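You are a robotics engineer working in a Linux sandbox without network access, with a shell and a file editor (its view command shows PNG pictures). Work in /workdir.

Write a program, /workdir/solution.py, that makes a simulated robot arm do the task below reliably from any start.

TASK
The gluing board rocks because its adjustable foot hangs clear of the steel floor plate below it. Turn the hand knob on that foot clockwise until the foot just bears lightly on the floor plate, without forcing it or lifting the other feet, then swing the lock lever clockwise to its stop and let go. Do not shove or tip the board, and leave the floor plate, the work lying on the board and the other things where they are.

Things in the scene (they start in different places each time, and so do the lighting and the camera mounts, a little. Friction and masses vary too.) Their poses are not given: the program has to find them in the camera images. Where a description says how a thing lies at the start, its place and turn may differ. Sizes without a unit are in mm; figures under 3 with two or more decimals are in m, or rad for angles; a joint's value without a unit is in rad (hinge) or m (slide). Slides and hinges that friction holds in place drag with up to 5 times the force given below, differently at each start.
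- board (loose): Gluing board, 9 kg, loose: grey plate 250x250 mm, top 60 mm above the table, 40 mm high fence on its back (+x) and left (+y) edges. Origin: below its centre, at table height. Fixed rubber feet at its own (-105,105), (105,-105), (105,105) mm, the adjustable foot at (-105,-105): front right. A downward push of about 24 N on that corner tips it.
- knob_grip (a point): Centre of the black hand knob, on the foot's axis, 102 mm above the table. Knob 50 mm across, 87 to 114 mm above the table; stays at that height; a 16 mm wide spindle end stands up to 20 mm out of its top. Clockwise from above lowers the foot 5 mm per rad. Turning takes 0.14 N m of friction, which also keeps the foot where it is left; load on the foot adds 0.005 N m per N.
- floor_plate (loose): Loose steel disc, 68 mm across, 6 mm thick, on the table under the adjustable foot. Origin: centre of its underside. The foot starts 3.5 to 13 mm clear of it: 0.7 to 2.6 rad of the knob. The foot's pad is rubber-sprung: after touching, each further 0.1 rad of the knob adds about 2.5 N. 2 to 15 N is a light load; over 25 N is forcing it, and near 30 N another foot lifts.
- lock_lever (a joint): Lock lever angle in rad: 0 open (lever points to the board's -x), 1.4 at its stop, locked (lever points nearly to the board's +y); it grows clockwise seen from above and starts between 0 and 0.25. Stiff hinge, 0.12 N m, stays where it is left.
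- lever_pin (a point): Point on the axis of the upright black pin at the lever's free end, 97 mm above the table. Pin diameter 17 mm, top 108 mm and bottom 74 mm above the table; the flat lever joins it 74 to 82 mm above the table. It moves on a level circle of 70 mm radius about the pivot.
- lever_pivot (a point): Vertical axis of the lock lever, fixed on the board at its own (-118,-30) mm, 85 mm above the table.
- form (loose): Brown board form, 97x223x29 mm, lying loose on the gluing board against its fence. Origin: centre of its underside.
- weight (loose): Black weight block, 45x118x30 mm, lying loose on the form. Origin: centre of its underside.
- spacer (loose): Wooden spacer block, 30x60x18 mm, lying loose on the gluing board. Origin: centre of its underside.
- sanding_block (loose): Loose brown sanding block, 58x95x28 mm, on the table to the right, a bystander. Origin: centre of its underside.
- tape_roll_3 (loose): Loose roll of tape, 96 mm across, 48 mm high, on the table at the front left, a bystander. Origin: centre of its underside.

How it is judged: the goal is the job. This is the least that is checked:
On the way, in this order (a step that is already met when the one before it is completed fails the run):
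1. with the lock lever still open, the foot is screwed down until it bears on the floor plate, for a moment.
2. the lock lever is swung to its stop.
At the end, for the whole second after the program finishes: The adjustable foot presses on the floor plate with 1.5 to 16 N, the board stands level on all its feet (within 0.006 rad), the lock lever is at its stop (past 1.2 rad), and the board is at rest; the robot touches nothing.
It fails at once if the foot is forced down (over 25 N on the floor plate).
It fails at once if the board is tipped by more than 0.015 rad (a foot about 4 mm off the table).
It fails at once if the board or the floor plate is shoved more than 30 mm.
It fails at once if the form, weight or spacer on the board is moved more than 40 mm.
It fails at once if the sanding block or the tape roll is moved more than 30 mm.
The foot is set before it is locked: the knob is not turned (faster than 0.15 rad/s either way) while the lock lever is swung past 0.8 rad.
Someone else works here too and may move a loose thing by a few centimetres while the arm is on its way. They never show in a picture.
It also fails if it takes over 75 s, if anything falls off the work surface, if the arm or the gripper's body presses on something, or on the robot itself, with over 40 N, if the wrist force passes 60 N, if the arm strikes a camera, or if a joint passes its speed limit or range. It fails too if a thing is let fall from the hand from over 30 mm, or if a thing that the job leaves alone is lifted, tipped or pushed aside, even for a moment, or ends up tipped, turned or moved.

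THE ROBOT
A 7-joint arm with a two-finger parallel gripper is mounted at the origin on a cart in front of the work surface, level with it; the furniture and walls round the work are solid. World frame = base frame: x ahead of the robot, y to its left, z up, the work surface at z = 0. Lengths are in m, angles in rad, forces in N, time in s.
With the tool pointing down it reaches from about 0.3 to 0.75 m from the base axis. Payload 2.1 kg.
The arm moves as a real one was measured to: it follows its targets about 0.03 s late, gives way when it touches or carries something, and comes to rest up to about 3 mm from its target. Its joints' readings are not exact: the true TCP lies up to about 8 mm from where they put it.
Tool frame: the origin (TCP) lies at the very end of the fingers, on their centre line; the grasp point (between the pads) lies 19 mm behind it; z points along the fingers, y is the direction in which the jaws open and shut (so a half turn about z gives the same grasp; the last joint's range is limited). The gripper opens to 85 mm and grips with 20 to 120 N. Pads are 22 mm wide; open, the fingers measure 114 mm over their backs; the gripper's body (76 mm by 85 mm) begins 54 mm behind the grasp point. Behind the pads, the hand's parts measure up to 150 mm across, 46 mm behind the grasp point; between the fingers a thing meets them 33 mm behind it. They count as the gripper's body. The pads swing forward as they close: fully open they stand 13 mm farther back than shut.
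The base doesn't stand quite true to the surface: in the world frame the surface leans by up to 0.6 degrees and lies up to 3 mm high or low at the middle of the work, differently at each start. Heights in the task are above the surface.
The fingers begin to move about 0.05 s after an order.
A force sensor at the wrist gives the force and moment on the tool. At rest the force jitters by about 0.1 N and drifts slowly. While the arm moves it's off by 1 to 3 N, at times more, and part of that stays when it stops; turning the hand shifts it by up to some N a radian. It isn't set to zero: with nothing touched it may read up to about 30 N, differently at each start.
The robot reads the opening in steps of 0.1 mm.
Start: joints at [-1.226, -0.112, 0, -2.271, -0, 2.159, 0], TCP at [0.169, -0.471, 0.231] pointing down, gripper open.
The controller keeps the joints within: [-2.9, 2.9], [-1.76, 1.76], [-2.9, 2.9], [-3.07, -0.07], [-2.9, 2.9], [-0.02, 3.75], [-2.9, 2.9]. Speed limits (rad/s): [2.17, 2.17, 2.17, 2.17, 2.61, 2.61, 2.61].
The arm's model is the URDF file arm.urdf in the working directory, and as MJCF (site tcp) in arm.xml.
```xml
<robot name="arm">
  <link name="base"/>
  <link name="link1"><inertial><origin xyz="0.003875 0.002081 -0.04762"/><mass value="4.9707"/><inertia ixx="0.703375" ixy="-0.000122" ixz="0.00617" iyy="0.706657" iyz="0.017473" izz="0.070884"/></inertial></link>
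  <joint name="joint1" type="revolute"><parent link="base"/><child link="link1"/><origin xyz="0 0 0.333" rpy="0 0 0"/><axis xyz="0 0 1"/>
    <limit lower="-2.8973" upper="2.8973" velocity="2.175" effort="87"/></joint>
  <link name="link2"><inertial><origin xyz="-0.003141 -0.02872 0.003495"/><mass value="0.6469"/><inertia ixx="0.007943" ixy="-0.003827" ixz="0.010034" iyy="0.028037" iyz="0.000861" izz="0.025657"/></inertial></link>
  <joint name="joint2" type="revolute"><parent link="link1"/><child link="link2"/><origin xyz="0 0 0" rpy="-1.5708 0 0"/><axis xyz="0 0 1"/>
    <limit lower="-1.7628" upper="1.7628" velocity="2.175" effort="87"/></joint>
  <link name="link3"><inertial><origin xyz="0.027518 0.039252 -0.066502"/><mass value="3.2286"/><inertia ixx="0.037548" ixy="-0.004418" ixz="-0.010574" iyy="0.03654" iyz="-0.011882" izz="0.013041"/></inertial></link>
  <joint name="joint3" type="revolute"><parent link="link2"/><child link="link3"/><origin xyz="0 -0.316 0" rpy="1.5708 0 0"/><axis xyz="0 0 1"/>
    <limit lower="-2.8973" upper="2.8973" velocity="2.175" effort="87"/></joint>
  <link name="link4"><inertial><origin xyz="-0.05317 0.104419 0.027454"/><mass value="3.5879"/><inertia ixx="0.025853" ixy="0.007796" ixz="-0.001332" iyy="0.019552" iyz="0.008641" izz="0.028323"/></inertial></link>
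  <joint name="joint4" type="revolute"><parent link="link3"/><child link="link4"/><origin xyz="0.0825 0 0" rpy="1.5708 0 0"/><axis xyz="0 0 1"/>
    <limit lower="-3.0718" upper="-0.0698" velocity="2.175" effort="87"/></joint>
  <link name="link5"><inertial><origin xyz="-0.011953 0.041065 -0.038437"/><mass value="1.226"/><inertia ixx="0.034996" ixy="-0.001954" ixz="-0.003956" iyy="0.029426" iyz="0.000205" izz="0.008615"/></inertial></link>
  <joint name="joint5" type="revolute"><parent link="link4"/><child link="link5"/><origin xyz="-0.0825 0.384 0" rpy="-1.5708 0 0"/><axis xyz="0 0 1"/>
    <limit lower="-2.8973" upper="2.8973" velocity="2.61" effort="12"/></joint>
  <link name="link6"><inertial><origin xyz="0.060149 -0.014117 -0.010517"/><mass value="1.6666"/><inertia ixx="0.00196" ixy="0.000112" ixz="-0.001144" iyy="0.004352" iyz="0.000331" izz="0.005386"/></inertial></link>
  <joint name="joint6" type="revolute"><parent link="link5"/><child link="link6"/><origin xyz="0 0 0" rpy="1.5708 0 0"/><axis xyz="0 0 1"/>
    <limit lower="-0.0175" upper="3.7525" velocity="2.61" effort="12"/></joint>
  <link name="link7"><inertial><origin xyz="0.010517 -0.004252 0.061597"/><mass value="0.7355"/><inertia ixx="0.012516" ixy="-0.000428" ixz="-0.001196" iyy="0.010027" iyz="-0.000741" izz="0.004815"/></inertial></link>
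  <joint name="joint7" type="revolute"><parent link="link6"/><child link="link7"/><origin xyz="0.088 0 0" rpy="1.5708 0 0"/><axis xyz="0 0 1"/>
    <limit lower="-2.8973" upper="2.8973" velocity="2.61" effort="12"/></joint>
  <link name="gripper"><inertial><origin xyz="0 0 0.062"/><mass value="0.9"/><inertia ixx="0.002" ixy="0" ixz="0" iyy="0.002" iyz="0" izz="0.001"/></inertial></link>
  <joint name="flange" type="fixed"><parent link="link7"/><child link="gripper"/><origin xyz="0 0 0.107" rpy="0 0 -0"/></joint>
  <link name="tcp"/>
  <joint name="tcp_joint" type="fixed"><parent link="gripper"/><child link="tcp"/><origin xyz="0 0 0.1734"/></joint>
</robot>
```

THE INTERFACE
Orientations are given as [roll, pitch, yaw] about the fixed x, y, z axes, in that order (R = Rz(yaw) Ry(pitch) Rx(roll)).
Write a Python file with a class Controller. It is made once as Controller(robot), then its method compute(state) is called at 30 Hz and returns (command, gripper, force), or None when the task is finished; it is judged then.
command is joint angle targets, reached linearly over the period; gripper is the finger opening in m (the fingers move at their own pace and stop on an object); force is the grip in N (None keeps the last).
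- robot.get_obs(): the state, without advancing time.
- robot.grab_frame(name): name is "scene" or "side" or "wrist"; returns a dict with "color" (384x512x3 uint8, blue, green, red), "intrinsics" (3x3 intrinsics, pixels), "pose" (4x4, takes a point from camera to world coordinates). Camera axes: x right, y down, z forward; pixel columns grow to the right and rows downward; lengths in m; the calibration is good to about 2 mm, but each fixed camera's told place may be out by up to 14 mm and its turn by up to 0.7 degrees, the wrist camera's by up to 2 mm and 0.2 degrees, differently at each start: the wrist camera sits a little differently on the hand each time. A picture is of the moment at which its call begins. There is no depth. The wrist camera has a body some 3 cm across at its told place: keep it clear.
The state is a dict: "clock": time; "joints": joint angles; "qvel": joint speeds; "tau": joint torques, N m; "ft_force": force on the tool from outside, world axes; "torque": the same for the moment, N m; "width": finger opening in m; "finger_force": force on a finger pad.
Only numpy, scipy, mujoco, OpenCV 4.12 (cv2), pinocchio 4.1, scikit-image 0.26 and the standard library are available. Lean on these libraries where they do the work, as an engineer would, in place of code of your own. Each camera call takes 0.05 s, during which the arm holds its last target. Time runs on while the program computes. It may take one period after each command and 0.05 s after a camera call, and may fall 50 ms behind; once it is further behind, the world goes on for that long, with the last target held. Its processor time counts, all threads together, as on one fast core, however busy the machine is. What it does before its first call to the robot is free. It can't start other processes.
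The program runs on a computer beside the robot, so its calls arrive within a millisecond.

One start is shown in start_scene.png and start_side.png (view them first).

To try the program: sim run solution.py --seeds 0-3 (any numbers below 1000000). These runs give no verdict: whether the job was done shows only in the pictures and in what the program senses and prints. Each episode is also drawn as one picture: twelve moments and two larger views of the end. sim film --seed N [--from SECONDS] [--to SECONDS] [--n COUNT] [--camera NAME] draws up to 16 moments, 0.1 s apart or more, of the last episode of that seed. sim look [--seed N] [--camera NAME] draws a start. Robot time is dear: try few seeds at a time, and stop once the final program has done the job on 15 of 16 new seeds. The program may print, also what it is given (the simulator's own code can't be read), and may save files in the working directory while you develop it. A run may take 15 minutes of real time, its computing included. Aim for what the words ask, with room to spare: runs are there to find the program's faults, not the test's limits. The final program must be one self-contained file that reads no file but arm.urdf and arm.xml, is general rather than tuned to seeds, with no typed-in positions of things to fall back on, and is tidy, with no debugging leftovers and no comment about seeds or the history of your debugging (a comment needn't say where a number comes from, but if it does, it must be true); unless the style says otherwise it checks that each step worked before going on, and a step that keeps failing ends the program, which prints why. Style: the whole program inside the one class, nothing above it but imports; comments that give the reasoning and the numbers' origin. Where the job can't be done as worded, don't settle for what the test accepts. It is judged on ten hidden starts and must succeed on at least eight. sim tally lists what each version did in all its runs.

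View /workdir/start_scene.png

View /workdir/start_side.png

```bash
cd /workdir; ls -la; cat arm.xml; sim --help; nproc
```

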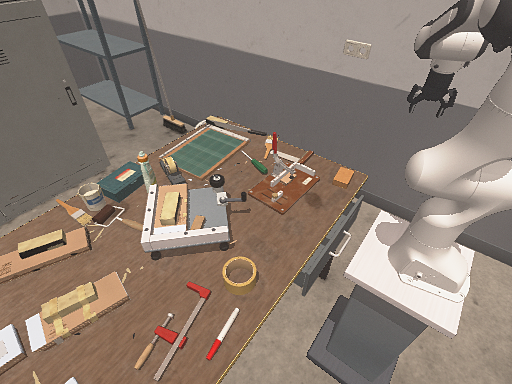

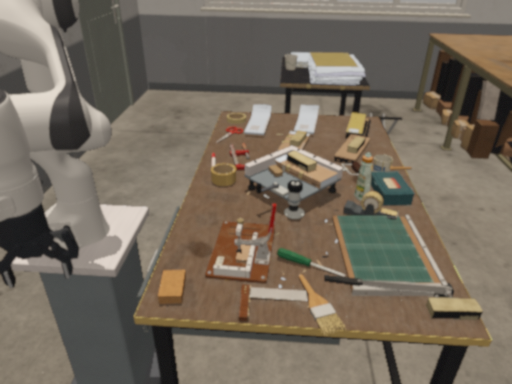

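```text
total 576
drwxr-xr-x  3 agent agent   4096 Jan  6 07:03 .
drwxr-xr-x 23 root  root    4096 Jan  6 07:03 ..
-rw-r--r--  1 agent agent   3563 Jan  1  1970 arm.urdf
-rw-r--r--  1 agent agent   2533 Jan  1  1970 arm.xml
drwxr-xr-x  2 agent agent   4096 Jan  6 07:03 pics
-rw-r--r--  1 agent agent 338639 Jan  1  1970 start_scene.png
-rw-r--r--  1 agent agent 228744 Jan  1  1970 start_side.png
<mujoco model="arm">
  <compiler angle="radian" eulerseq="XYZ"/>
  <worldbody>
    <body name="link1" pos="0 0 0.333" euler="0 0 0">
      <joint name="joint1" axis="0 0 1" range="-2.8973 2.8973" armature="0.123"/>
      <inertial pos="0.003875 0.002081 -0.04762" mass="4.9707" fullinertia="0.703375 0.706657 0.070884 -0.000122 0.00617 0.017473"/>
      <body name="link2" pos="0 0 0" euler="-1.5708 0 0">
        <joint name="joint2" axis="0 0 1" range="-1.7628 1.7628" armature="0.0255"/>
        <inertial pos="-0.003141 -0.02872 0.003495" mass="0.6469" fullinertia="0.007943 0.028037 0.025657 -0.003827 0.010034 0.000861"/>
        <body name="link3" pos="0 -0.316 0" euler="1.5708 0 0">
          <joint name="joint3" axis="0 0 1" range="-2.8973 2.8973" armature="0.111"/>
          <inertial pos="0.027518 0.039252 -0.066502" mass="3.2286" fullinertia="0.037548 0.03654 0.013041 -0.004418 -0.010574 -0.011882"/>
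          <body name="link4" pos="0.0825 0 0" euler="1.5708 0 0">
            <joint name="joint4" axis="0 0 1" range="-3.0718 -0.0698" armature="0.152"/>
            <inertial pos="-0.05317 0.104419 0.027454" mass="3.5879" fullinertia="0.025853 0.019552 0.028323 0.007796 -0.001332 0.008641"/>
            <body name="link5" pos="-0.0825 0.384 0" euler="-1.5708 0 0">
              <joint name="joint5" axis="0 0 1" range="-2.8973 2.8973" armature="0.0913"/>
              <inertial pos="-0.011953 0.041065 -0.038437" mass="1.226" fullinertia="0.034996 0.029426 0.008615 -0.001954 -0.003956 0.000205"/>
              <body name="link6" pos="0 0 0" euler="1.5708 0 0">
                <joint name="joint6" axis="0 0 1" range="-0.0175 3.7525" armature="0.111"/>
                <inertial pos="0.060149 -0.014117 -0.010517" mass="1.6666" fullinertia="0.00196 0.004352 0.005386 0.000112 -0.001144 0.000331"/>
                <body name="link7" pos="0.088 0 0" euler="1.5708 0 0">
                  <joint name="joint7" axis="0 0 1" range="-2.8973 2.8973" armature="0.0353"/>
                  <inertial pos="0.010517 -0.004252 0.061597" mass="0.7355" fullinertia="0.012516 0.010027 0.004815 -0.000428 -0.001196 -0.000741"/>
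                  <body name="gripper" pos="0 0 0.107" euler="0 0 -0">
                    <inertial pos="0 0 0.062" mass="0.9" diaginertia="0.002 0.002 0.001"/>
                    <site name="tcp" pos="0 0 0.1734"/>
                  </body>
                </body>
              </body>
            </body>
          </body>
        </body>
      </body>
    </body>
  </worldbody>
</mujoco>usage: sim [-h] {run,look,film,tally} ...

positional arguments:
  {run,look,film,tally}

options:
  -h, --help            show this help message and exit
4
```

```bash
cd /workdir; sim run --help; sim look --help; sim film --help; sim tally; python3 -c "
import cv2
for n,(x,y) in (('scene',(130,140)),('side',(220,120))):
    im=cv2.imread(f'start_{n}.png');cv2.imwrite(f'/tmp/z_{n}.png',cv2.resize(im[y:y+130,x:x+170],None,fx=6,fy=6,interpolation=cv2.INTER_CUBIC))
"; for s in 1 2 3; do sim look --seed $s; done; sim look --seed 1 --camera wrist; ls pics
```

View /tmp/z_scene.png

View /tmp/z_side.png

```text
usage: sim run [-h] [--seeds SEEDS] [--film] program

positional arguments:
  program

options:
  -h, --help     show this help message and exit
  --seeds SEEDS
  --film
usage: sim look [-h] [--seed SEED] [--camera CAMERA]

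options:
  -h, --help       show this help message and exit
  --seed SEED
  --camera CAMERA
usage: sim film [-h] [--seed SEED] [--from START] [--to STOP] [--n N]
                [--camera CAMERA]

options:
  -h, --help       show this help message and exit
  --seed SEED
  --from START
  --to STOP
  --n N
  --camera CAMERA
no runs yet
picture: /workdir/pics/look_1.png
picture: /workdir/pics/look_2.png
picture: /workdir/pics/look_3.png
picture: /workdir/pics/look_4.png
look_1.png
look_2.png
look_3.png
look_4.png
```

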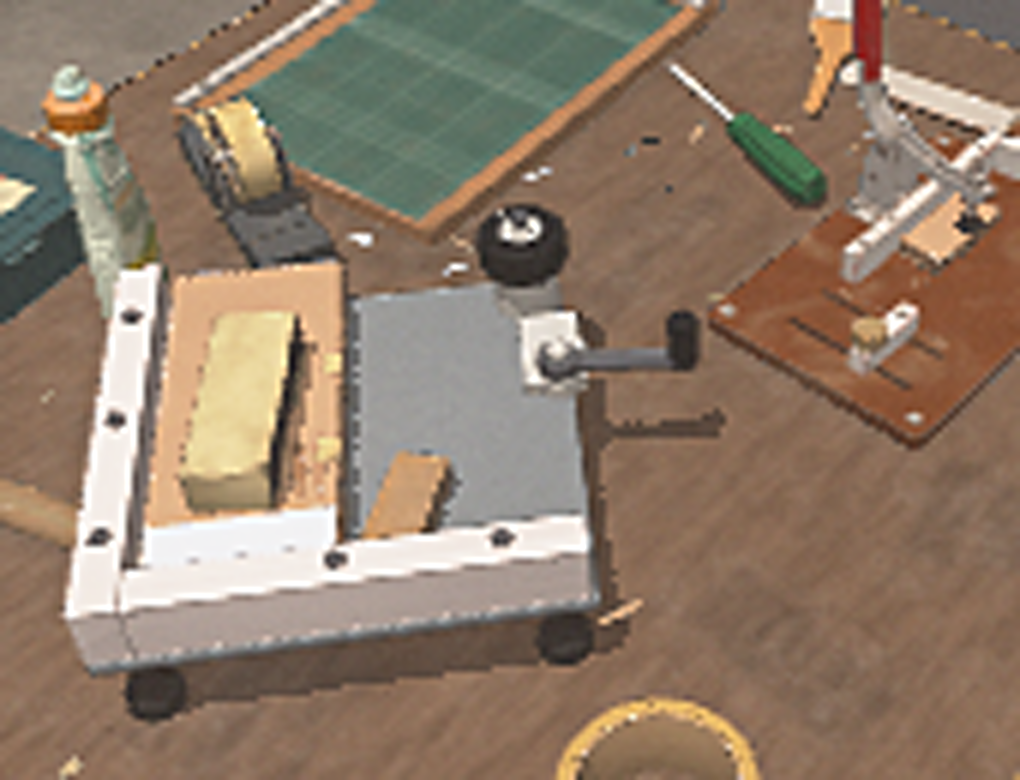

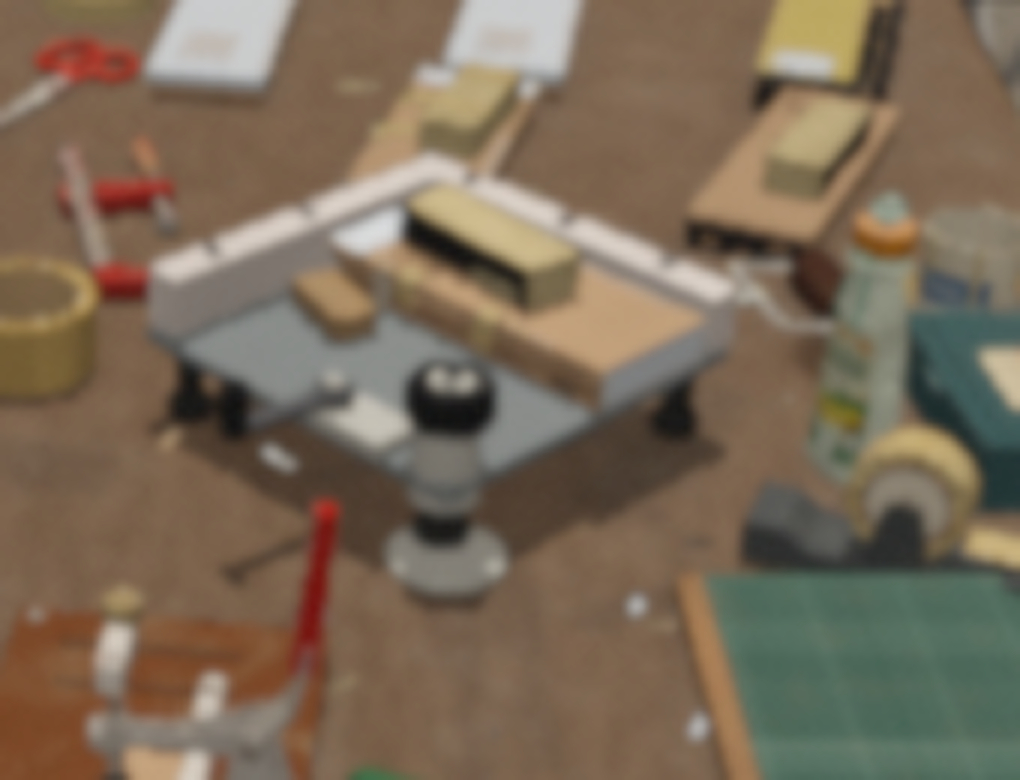

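View /workdir/pics/look_1.png

View /workdir/pics/look_2.png

View /workdir/pics/look_3.png

View /workdir/pics/look_4.png

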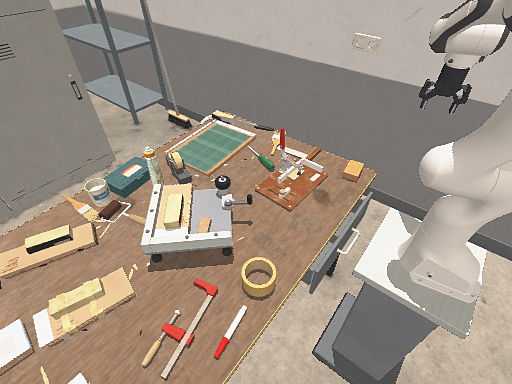

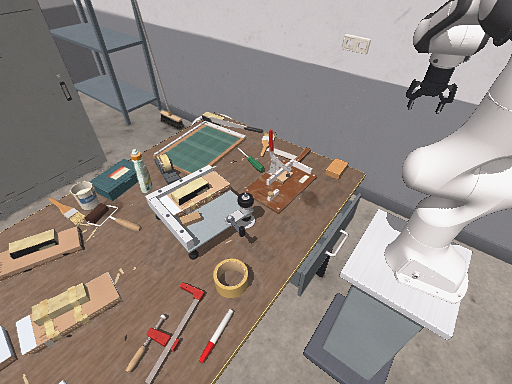

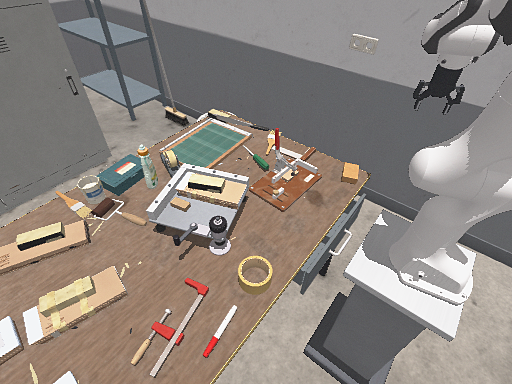

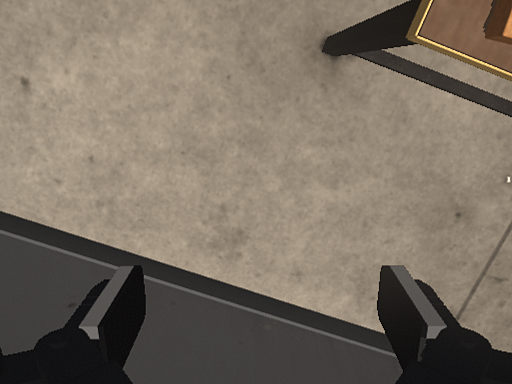

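```bash
cd /workdir; for s in $(seq 4 19); do sim look --seed $s >/dev/null; done; python3 -c "
import cv2,numpy as np
ims=[cv2.resize(cv2.imread(f'pics/look_{i}.png')[120:310,100:330],None,fx=1.7,fy=1.7,interpolation=cv2.INTER_CUBIC) for i in range(5,21)]
cv2.imwrite('/tmp/m.png',np.vstack([np.hstack(ims[i*4:i*4+4]) for i in range(4)]))"
```

View /tmp/m.png

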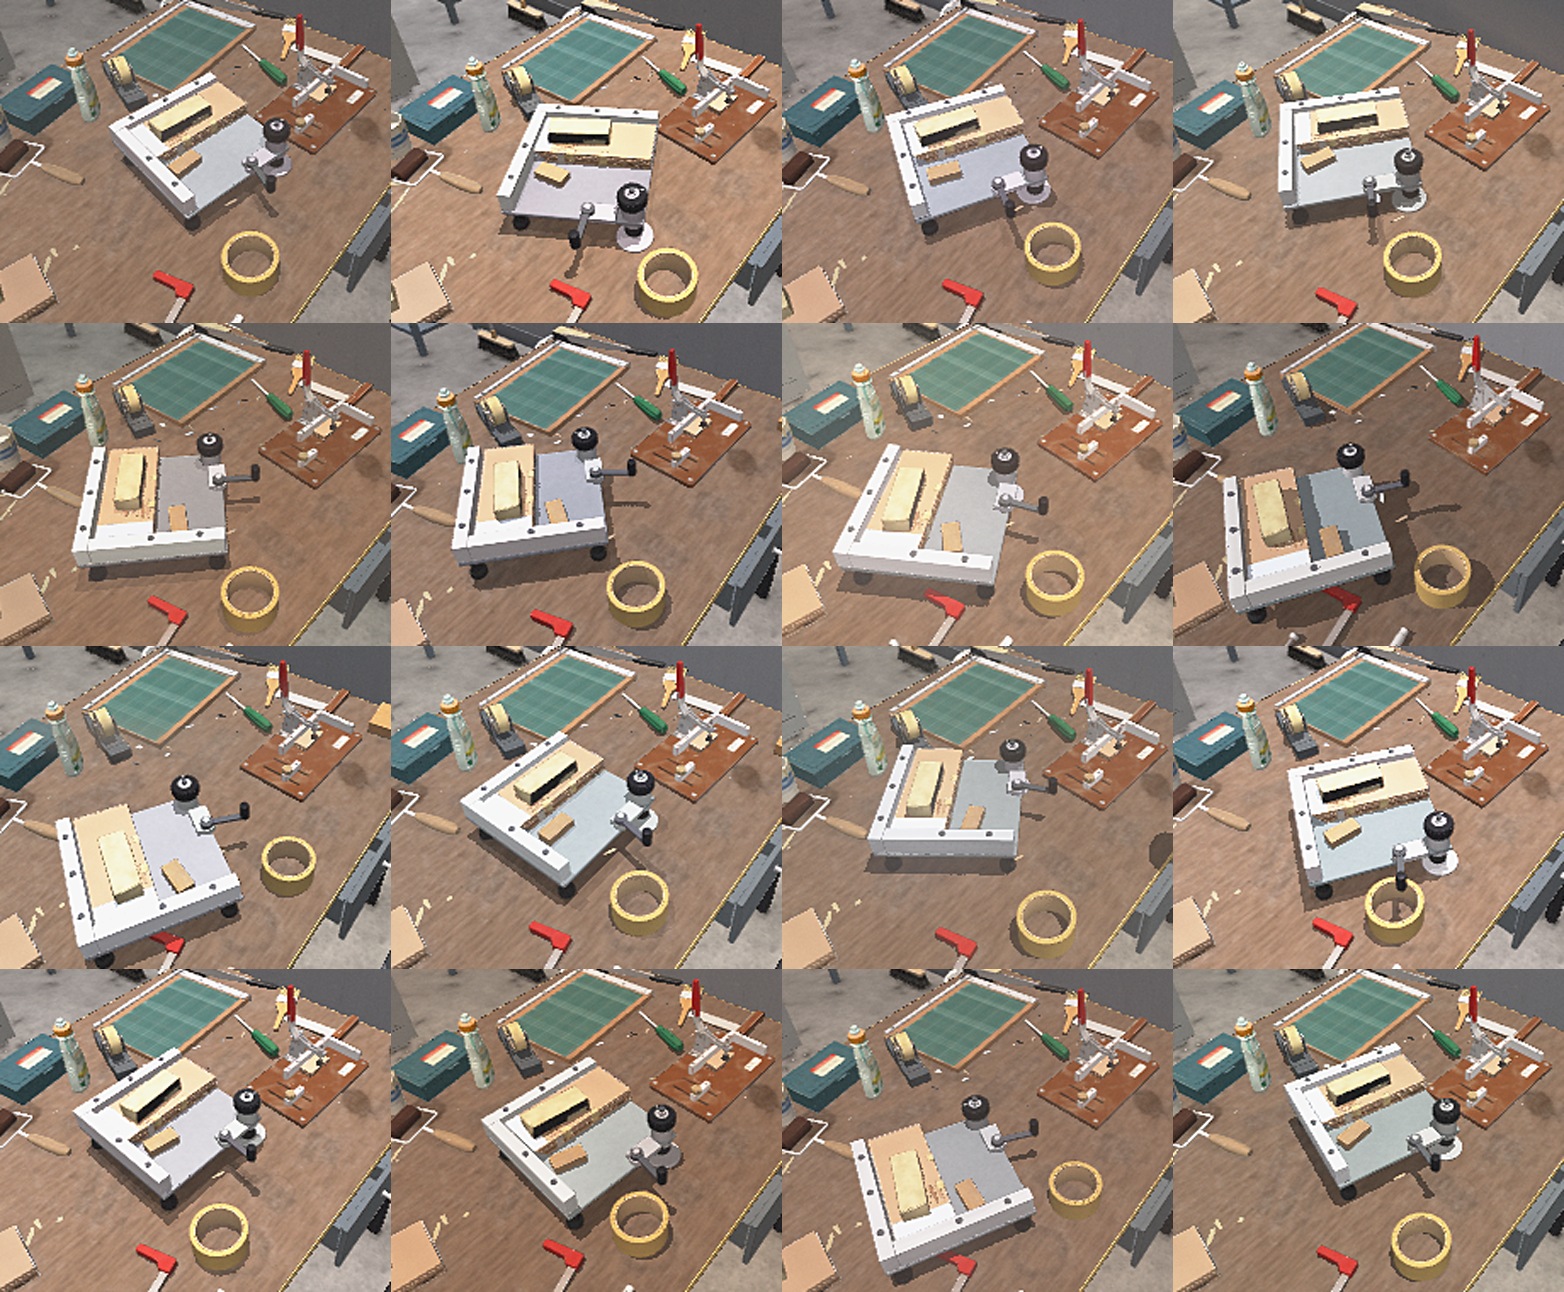

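```bash
cd /workdir; mkdir -p data; cat > probe0.py <<'E'
import numpy as np, pickle, time
class Controller:
    def __init__(s,robot): s.r=robot
    def compute(s,st):
        np.set_printoptions(precision=4,suppress=True)
        fr={n:s.r.grab_frame(n) for n in('scene','side','wrist')}
        pickle.dump((st,fr),open('data/p0.pkl','wb'))
        print(st)
        for n,f in fr.items(): print(n,f['intrinsics'],f['pose'])
        return None
E
sim run probe0.py --seeds 1; python3 -c "
import pickle,mujoco,numpy as np,cv2
np.set_printoptions(precision=4,suppress=True)
st,fr=pickle.load(open('data/p0.pkl','rb'))
m=mujoco.MjModel.from_xml_path('arm.xml');d=mujoco.MjData(m);d.qpos[:]=st['joints'];mujoco.mj_kinematics(m,d)
T=np.eye(4);T[:3,:3]=d.site_xmat[0].reshape(3,3);T[:3,3]=d.site_xpos[0];print(T);print(np.linalg.inv(T)@fr['wrist']['pose'])
f=fr['scene'];r=f['pose'][:3,:3]@np.linalg.inv(f['intrinsics'])@[222,182,1];o=f['pose'][:3,3];print(o+r*(0.102-o[2])/r[2])
"
```

```text
seed 1: ran (1.45 s)
  peaks (forces smoothed over 0.04 s; joint_speed as a share of its limit): {'wrist_N': 0.05, 'joint_speed': 0.0}
  printed:
    {'clock': 0.0, 'joints': array([-1.226 , -0.1123,  0.    , -2.2727, -0.    ,  2.1587, -0.    ]), 'qvel': array([-0.0005, -0.0003,  0.0002,  0.    ,  0.0006,  0.0005, -0.0002]), 'tau': array([  0.1936, -26.3405,   0.123 ,  23.246 ,   0.6016,   2.7342,
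            -0.0586]), 'ft_force': array([ 1.3801, -9.0145, -4.061 ]), 'torque': array([ 0.0207, -0.0088,  0.0161]), 'finger_force': 0.0, 'width': 0.08544500000000001}
    scene [[284.3904   0.     254.4024]
     [  0.     284.3904 189.4993]
     [  0.       0.       1.    ]] [[-0.7871 -0.4251  0.4469  0.1121]
     [-0.6168  0.543  -0.5699  0.6853]
     [-0.0004 -0.7242 -0.6896  0.7332]
     [ 0.      0.      0.      1.    ]]
    side [[412.2515   0.     258.5994]
     [  0.     412.2515 193.323 ]
     [  0.       0.       1.    ]] [[ 0.9974  0.0184 -0.0698  0.5998]
     [ 0.0689 -0.529   0.8458 -1.0102]
     [-0.0213 -0.8484 -0.5289  0.7631]
     [ 0.      0.      0.      1.    ]]
    wrist [[402.6523   0.     258.2915]
     [  0.     402.6523 188.8338]
     [  0.       0.       1.    ]] [[ 0.941   0.3228  0.102   0.1392]
     [ 0.3385 -0.8968 -0.2851 -0.3971]
     [-0.0005  0.3027 -0.9531  0.3736]
     [ 0.      0.      0.      1.    ]]
1 run
[[ 0.338  -0.9411 -0.0006  0.1687]
 [-0.9411 -0.338   0.0016 -0.4697]
 [-0.0018  0.     -1.      0.2307]
 [ 0.      0.      0.      1.    ]]
[[-0.0005  0.9525  0.3044 -0.0786]
 [-1.     -0.0006  0.0003  0.0032]
 [ 0.0005 -0.3044  0.9525 -0.1427]
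 [ 0.      0.      0.      1.    ]]
[0.6278 0.2015 0.102 ]
```

```bash
cd /workdir; python3 -c "
import pickle,numpy as np,cv2
st,fr=pickle.load(open('data/p0.pkl','rb'))
o=[]
for n in('scene','side'):
    f=fr[n];im=cv2.resize(f['color'],None,fx=2,fy=2);Ti=np.linalg.inv(f['pose'])
    for x in np.arange(0.3,0.9,0.1):
        for y in np.arange(-0.2,0.5,0.1):
            p=f['intrinsics']@(Ti@[x,y,0,1])[:3];p=p[:2]/p[2]*2
            cv2.circle(im,tuple(int(v) for v in p),2,(255,0,0),-1)
            if abs(y)<.01 or abs(x-.3)<.01:cv2.putText(im,f'{x:.1f},{y:.1f}',tuple(int(v) for v in p),0,.35,(0,255,255))
    o.append(im[150:650,200:900])
cv2.imwrite('/tmp/m.png',np.hstack(o))
"
```

View /tmp/m.png

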